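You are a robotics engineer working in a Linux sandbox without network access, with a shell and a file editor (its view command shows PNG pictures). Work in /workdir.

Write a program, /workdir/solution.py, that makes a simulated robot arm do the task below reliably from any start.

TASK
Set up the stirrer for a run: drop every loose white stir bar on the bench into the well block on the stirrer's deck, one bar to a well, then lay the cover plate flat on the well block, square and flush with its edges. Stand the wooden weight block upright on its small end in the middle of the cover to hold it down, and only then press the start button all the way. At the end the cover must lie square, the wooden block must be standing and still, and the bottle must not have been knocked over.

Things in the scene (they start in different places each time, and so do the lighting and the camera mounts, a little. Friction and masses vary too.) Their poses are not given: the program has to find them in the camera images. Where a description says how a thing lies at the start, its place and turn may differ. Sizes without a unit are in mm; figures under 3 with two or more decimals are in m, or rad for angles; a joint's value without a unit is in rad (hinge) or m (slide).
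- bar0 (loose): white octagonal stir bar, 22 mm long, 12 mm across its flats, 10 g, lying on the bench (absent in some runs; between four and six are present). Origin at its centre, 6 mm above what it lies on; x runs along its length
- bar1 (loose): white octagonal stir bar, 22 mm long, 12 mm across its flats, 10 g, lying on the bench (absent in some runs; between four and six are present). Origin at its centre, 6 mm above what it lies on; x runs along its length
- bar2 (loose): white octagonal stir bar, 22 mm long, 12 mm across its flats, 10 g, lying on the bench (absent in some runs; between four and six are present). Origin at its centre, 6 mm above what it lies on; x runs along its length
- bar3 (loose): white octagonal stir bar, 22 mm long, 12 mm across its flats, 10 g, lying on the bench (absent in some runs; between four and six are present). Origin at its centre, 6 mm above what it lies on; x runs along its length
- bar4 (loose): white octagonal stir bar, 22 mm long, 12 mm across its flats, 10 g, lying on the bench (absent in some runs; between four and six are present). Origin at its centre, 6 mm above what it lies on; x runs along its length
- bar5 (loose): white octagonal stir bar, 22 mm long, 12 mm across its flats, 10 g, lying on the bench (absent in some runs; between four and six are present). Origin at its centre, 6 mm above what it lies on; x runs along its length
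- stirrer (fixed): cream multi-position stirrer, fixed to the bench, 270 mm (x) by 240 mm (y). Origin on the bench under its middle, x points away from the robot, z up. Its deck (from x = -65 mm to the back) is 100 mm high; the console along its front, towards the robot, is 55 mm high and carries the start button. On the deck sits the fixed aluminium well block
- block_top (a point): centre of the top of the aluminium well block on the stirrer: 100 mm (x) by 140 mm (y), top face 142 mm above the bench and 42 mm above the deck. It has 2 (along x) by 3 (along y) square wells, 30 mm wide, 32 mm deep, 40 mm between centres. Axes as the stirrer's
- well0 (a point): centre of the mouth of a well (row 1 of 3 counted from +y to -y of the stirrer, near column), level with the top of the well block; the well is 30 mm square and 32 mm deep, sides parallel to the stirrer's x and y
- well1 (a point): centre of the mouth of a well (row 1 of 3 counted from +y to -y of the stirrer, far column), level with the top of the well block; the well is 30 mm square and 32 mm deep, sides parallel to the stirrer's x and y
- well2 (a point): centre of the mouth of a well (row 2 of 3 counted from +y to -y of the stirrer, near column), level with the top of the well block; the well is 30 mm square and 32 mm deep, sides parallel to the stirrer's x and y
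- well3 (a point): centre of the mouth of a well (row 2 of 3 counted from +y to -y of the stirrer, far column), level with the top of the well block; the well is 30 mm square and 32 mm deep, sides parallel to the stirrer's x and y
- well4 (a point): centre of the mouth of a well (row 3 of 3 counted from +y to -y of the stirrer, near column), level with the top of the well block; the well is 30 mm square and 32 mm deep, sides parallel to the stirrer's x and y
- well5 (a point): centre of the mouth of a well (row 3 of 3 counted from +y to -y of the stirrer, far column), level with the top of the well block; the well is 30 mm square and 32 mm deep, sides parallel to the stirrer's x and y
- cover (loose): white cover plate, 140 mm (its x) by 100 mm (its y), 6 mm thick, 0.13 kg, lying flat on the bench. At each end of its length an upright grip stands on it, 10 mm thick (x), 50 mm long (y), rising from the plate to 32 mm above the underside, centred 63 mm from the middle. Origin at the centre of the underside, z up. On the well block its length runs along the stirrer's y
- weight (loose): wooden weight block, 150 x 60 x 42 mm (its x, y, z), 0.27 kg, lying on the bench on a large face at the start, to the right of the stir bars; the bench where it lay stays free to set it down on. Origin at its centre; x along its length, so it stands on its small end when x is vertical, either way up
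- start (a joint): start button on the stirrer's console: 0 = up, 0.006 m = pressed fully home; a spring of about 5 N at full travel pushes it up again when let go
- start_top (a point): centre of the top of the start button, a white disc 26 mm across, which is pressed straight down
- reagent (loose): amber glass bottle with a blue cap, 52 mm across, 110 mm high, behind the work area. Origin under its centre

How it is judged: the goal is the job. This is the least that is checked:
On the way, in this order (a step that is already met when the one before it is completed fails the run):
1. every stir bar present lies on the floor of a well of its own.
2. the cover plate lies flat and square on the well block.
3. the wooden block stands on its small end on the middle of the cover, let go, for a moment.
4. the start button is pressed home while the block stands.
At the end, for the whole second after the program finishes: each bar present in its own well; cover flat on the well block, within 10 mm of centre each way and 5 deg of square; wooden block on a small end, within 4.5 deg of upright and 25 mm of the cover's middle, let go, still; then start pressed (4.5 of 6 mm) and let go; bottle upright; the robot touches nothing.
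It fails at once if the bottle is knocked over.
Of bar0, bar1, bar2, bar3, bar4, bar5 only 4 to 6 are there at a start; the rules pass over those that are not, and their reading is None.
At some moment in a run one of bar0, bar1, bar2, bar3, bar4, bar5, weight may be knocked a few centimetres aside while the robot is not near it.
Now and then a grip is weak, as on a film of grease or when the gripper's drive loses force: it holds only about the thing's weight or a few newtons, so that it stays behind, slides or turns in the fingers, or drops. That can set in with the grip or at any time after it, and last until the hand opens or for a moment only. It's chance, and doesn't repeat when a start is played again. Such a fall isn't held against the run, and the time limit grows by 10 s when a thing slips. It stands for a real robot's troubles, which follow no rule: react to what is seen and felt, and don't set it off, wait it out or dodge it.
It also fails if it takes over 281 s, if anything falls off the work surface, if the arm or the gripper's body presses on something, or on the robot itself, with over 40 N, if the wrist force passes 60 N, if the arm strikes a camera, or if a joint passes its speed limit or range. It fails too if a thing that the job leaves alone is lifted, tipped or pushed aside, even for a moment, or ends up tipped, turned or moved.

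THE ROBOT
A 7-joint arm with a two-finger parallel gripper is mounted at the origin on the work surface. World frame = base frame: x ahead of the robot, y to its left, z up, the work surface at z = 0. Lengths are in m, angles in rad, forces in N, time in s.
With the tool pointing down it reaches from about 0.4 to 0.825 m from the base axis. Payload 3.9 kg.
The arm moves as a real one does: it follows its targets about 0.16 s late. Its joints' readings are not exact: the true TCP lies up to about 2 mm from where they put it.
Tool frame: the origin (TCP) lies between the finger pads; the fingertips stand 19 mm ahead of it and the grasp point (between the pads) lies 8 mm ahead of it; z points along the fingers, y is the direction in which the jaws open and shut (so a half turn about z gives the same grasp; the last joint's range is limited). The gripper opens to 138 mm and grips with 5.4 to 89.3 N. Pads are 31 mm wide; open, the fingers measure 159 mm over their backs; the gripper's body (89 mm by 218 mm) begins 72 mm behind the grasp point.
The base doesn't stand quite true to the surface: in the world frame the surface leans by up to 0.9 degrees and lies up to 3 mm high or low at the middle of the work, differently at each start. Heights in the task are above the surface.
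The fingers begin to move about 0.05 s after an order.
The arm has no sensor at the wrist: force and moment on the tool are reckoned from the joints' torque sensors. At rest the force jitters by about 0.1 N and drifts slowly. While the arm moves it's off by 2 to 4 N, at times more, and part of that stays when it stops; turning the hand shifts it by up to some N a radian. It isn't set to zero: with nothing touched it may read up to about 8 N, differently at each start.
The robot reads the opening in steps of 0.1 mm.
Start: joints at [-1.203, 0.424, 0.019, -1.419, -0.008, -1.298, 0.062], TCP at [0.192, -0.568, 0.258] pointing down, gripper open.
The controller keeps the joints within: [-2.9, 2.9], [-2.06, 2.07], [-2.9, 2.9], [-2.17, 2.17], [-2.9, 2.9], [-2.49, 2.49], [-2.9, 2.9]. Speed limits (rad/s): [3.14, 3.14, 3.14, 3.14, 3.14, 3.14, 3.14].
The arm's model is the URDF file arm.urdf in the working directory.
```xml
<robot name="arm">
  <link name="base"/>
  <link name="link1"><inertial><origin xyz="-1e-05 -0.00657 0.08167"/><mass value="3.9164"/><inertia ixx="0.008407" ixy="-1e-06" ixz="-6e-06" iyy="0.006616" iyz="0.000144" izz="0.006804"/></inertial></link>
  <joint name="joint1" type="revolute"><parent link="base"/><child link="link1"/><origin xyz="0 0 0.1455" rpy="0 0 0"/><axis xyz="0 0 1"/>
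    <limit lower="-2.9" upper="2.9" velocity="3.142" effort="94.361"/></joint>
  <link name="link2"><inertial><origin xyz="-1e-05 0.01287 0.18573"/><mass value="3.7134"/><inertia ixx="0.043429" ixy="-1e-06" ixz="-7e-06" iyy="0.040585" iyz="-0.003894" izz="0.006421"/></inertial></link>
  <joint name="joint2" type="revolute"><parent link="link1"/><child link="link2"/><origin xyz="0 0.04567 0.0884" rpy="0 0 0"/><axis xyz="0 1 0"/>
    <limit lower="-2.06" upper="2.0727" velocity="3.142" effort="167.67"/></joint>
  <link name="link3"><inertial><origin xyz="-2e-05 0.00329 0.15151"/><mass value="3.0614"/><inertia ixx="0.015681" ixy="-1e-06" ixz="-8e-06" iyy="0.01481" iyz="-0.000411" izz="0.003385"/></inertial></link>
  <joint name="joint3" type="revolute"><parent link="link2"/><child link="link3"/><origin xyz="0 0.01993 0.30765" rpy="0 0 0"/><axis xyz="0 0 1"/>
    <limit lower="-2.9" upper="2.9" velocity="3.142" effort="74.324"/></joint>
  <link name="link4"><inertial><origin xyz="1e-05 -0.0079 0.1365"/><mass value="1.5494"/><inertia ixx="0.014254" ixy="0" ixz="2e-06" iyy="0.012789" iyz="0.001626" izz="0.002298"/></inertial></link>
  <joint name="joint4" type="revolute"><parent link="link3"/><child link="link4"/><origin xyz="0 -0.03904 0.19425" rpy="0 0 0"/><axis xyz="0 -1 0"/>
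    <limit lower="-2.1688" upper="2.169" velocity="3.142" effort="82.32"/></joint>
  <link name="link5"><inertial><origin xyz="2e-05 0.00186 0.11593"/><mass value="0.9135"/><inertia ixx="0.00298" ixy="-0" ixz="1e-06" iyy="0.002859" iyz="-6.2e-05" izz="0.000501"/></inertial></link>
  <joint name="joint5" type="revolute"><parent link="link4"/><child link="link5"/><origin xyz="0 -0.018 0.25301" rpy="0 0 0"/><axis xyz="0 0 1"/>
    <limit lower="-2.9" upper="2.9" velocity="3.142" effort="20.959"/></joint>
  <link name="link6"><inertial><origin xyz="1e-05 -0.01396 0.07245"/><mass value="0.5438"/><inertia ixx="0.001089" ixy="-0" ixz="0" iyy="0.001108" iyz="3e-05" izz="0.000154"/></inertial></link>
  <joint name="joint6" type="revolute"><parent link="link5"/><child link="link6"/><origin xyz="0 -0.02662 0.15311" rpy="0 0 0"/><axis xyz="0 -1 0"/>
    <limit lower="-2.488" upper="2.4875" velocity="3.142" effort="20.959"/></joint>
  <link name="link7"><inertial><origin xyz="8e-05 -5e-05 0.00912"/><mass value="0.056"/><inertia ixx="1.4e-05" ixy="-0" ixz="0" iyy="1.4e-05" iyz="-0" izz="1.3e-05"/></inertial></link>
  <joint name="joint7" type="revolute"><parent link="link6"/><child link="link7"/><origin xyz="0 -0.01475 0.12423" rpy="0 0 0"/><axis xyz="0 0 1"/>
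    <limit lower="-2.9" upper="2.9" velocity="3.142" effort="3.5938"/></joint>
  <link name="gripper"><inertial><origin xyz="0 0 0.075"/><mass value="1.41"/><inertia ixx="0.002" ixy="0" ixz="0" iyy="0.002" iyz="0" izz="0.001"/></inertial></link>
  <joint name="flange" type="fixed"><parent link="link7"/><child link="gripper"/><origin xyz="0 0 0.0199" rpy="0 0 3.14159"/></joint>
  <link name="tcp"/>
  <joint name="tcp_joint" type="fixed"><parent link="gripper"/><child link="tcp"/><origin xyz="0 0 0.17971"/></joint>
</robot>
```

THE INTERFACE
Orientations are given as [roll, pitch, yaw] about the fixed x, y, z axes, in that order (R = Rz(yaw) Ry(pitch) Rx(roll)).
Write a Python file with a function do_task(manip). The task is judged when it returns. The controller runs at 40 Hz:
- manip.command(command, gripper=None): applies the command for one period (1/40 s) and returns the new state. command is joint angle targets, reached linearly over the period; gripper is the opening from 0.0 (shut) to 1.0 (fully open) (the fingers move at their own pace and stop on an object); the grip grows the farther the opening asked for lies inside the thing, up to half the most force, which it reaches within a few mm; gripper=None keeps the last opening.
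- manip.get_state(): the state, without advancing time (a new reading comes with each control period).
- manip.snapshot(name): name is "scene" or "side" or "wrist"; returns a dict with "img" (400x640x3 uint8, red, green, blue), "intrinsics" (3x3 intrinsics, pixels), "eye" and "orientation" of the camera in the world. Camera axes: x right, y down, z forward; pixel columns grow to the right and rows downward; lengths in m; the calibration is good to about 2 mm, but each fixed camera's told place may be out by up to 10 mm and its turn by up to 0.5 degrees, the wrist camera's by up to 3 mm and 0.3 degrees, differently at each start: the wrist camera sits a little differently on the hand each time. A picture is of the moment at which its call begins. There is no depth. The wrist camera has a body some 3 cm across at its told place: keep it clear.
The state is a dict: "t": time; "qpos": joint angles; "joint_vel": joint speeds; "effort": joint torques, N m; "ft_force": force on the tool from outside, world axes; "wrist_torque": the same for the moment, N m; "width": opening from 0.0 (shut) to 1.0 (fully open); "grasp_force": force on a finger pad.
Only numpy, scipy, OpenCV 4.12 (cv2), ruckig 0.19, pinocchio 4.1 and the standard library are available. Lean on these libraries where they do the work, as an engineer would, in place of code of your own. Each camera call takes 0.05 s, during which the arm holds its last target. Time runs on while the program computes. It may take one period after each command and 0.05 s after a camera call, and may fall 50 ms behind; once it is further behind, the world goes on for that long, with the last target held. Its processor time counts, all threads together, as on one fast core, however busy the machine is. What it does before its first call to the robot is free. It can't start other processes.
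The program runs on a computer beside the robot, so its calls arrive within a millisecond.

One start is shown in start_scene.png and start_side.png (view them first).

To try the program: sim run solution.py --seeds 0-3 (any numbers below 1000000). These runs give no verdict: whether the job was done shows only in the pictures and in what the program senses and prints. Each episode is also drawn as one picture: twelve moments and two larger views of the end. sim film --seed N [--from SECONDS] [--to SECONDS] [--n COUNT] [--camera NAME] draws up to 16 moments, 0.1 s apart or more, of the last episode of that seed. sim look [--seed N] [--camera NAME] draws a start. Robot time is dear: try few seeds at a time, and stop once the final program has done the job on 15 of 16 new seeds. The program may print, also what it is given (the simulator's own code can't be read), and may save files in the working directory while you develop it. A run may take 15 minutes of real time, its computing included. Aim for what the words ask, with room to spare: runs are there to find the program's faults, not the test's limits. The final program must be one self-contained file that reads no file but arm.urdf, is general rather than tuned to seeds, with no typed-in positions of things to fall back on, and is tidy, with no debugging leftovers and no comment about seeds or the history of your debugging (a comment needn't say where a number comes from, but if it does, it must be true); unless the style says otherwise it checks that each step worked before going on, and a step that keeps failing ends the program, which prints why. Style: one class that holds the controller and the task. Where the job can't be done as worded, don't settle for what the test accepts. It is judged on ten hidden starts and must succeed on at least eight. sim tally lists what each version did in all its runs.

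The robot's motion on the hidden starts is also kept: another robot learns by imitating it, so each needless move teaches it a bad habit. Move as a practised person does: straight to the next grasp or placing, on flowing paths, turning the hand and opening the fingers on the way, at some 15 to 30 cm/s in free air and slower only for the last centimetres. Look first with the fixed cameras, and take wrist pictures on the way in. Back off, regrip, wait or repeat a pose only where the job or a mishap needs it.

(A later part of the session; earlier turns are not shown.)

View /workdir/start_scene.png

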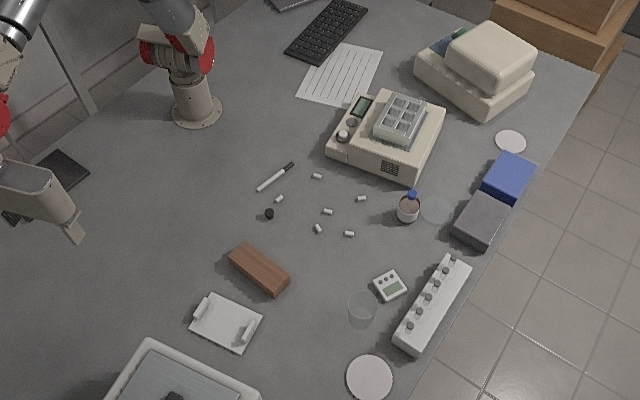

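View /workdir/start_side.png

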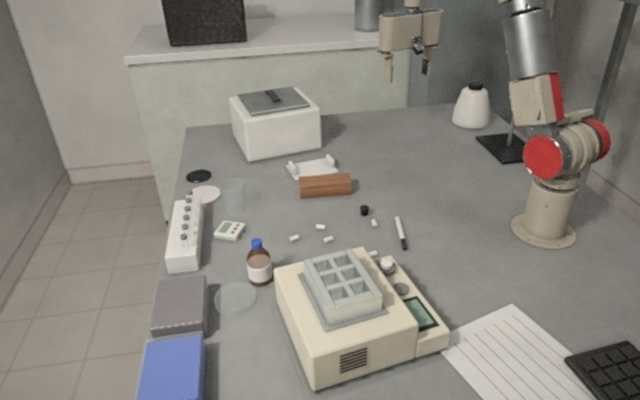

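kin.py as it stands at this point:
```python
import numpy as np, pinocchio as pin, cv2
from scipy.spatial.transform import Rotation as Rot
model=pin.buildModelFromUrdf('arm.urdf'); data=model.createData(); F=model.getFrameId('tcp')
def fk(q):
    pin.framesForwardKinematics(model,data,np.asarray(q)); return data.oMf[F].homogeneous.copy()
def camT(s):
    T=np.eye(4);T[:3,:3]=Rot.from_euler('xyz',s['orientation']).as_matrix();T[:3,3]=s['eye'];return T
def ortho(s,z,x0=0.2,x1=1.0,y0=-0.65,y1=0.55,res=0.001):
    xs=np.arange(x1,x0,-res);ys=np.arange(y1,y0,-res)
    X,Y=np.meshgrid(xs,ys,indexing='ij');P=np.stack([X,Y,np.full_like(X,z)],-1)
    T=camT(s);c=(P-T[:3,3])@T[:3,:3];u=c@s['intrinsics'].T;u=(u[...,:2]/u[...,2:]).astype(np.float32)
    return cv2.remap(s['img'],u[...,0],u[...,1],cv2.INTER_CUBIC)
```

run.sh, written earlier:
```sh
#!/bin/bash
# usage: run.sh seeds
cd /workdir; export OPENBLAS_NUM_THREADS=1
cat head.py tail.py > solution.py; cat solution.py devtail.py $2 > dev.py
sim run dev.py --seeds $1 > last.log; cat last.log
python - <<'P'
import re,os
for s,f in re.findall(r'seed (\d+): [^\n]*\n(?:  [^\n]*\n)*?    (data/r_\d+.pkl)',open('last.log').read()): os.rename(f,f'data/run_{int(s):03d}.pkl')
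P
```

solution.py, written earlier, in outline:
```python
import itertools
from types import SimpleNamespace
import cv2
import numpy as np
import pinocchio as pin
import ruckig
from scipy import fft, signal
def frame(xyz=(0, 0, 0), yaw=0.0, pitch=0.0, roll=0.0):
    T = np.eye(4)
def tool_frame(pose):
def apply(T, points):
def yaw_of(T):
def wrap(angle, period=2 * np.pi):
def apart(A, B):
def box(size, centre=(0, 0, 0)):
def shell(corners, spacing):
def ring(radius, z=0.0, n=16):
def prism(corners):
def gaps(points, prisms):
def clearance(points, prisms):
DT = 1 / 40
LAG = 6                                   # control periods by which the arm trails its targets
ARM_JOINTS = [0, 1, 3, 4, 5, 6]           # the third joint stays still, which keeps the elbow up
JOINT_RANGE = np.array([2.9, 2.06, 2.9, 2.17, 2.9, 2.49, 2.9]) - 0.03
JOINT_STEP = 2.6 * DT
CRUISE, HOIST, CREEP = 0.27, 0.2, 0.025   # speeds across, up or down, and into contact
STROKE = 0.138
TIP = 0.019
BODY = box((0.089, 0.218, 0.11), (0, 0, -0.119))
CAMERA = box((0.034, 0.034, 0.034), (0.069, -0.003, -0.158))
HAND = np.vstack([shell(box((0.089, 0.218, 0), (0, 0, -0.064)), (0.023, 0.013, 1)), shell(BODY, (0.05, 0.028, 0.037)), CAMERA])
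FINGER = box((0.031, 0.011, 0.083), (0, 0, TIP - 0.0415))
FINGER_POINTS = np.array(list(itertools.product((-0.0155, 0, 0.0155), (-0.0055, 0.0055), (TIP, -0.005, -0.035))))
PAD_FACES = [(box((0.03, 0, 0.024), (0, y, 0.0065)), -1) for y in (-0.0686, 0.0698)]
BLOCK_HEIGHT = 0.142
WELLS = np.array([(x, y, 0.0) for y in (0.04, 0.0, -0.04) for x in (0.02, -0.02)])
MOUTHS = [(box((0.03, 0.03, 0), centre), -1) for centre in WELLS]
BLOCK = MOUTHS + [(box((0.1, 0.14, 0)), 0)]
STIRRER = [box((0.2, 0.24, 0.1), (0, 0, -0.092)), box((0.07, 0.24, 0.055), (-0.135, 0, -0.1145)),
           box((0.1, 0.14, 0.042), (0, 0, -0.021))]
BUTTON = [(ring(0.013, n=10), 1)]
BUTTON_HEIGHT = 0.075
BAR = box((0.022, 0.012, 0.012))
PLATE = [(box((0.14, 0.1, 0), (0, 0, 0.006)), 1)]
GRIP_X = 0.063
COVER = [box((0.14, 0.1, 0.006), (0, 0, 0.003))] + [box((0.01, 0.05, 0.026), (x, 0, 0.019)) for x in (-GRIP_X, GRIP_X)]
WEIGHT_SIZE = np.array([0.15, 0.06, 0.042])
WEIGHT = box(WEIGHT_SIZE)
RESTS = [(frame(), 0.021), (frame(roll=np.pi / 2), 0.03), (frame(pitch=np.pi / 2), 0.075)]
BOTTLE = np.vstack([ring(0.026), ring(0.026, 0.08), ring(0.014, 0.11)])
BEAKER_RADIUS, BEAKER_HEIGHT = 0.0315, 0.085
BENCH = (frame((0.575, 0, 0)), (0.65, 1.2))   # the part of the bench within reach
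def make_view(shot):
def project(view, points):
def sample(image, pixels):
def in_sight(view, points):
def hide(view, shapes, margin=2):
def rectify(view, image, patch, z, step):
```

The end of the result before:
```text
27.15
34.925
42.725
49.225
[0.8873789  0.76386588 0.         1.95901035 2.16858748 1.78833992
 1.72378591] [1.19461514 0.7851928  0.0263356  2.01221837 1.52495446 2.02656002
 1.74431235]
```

```bash
cd /workdir; time ./run.sh 2
```

```text
seed 2: ran (57.83 s, 1.18 s of it while the program computed)
  peaks (forces smoothed over 0.04 s; joint_speed as a share of its limit): {'wrist_N': 34.05, 'joint_speed': 0.64}
  printed:
    heights {'weight': [-0.0037, -0.3238, -0.0055, 0.0012], 'block': [0.0023, 0.2275, 0.0004, 0.001]} filled 5
    data/r_1799220027925645225.pkl
seed 2 drawn, picture: /workdir/pics/film_28_2.png
1 run

real	3m7.598s
user	0m0.071s
sys	0m0.054s
```

View /workdir/pics/film_28_2.png

```bash
cd /workdir; export OPENBLAS_NUM_THREADS=1; cat > show.py <<'E'
import sys,pickle
from solution import *
from kin import fk
r=pickle.load(open(f'data/run_{int(sys.argv[1]):03d}.pkl','rb'))
lo,hi=(float(sys.argv[2]),float(sys.argv[3])) if len(sys.argv)>2 else (0,999)
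ims=[]
for i,s in enumerate(r['shots']):
    if (s['name']=='wrist' or len(sys.argv)>4) and lo<=s['state']['t']<=hi:
        im=np.ascontiguousarray(s['img'][:335 if len(sys.argv)<5 else 400,:,::-1]);cv2.putText(im,f"{i} {s['who']} {s['state']['t']:.1f}",(5,325),0,.6,(0,255,255),1);ims.append(cv2.resize(im,None,fx=.75,fy=.75,interpolation=cv2.INTER_AREA))
ims+=[ims[0]*0]*(-len(ims)%4)
cv2.imwrite('m.png',np.vstack([np.hstack(ims[i:i+4]) for i in range(0,len(ims),4)]))
# traces
C=r['cmd'];t=np.array([c[2]['t'] for c in C]);P=np.array([fk(c[2]['qpos'])[:3,3] for c in C]);v=np.linalg.norm(np.gradient(P,t,axis=0),axis=1)
k=(t>=lo)&(t<=hi);T0,T1=t[k][0],t[k][-1];im=np.full((1000,1900,3),255,np.uint8)
def pl(y,base,sc,col,lab):
    cv2.line(im,(0,base),(1900,base),(200,200,200));cv2.polylines(im,[np.c_[(t[k]-T0)/(T1-T0)*1890,base-y[k]*sc].astype(np.int32)],False,col);cv2.putText(im,lab,(2,base+12),0,.45,col)
for s in np.arange(np.ceil(T0),T1,1 if T1-T0<25 else 5): x=int((s-T0)/(T1-T0)*1890);cv2.line(im,(x,0),(x,1000),(230,230,230));cv2.putText(im,f'{s:.0f}',(x,995),0,.4,(0,0,0))
pl(P[:,2],270,1000,(255,0,0),'z');pl(v,470,500,(0,0,255),'speed 0.4=200px');pl(np.array([c[2]['ft_force'][2] for c in C]),650,5,(0,120,0),'Fz 5px/N');pl(np.array([c[2]['width']*138 for c in C]),820,1.5,(120,0,120),'width');pl(np.array([c[2]['grasp_force'] for c in C]),960,2,(0,0,0),'grasp')
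cv2.imwrite('m0.png',im)
E
python show.py 2
```

View /workdir/m.png

View /workdir/m0.png

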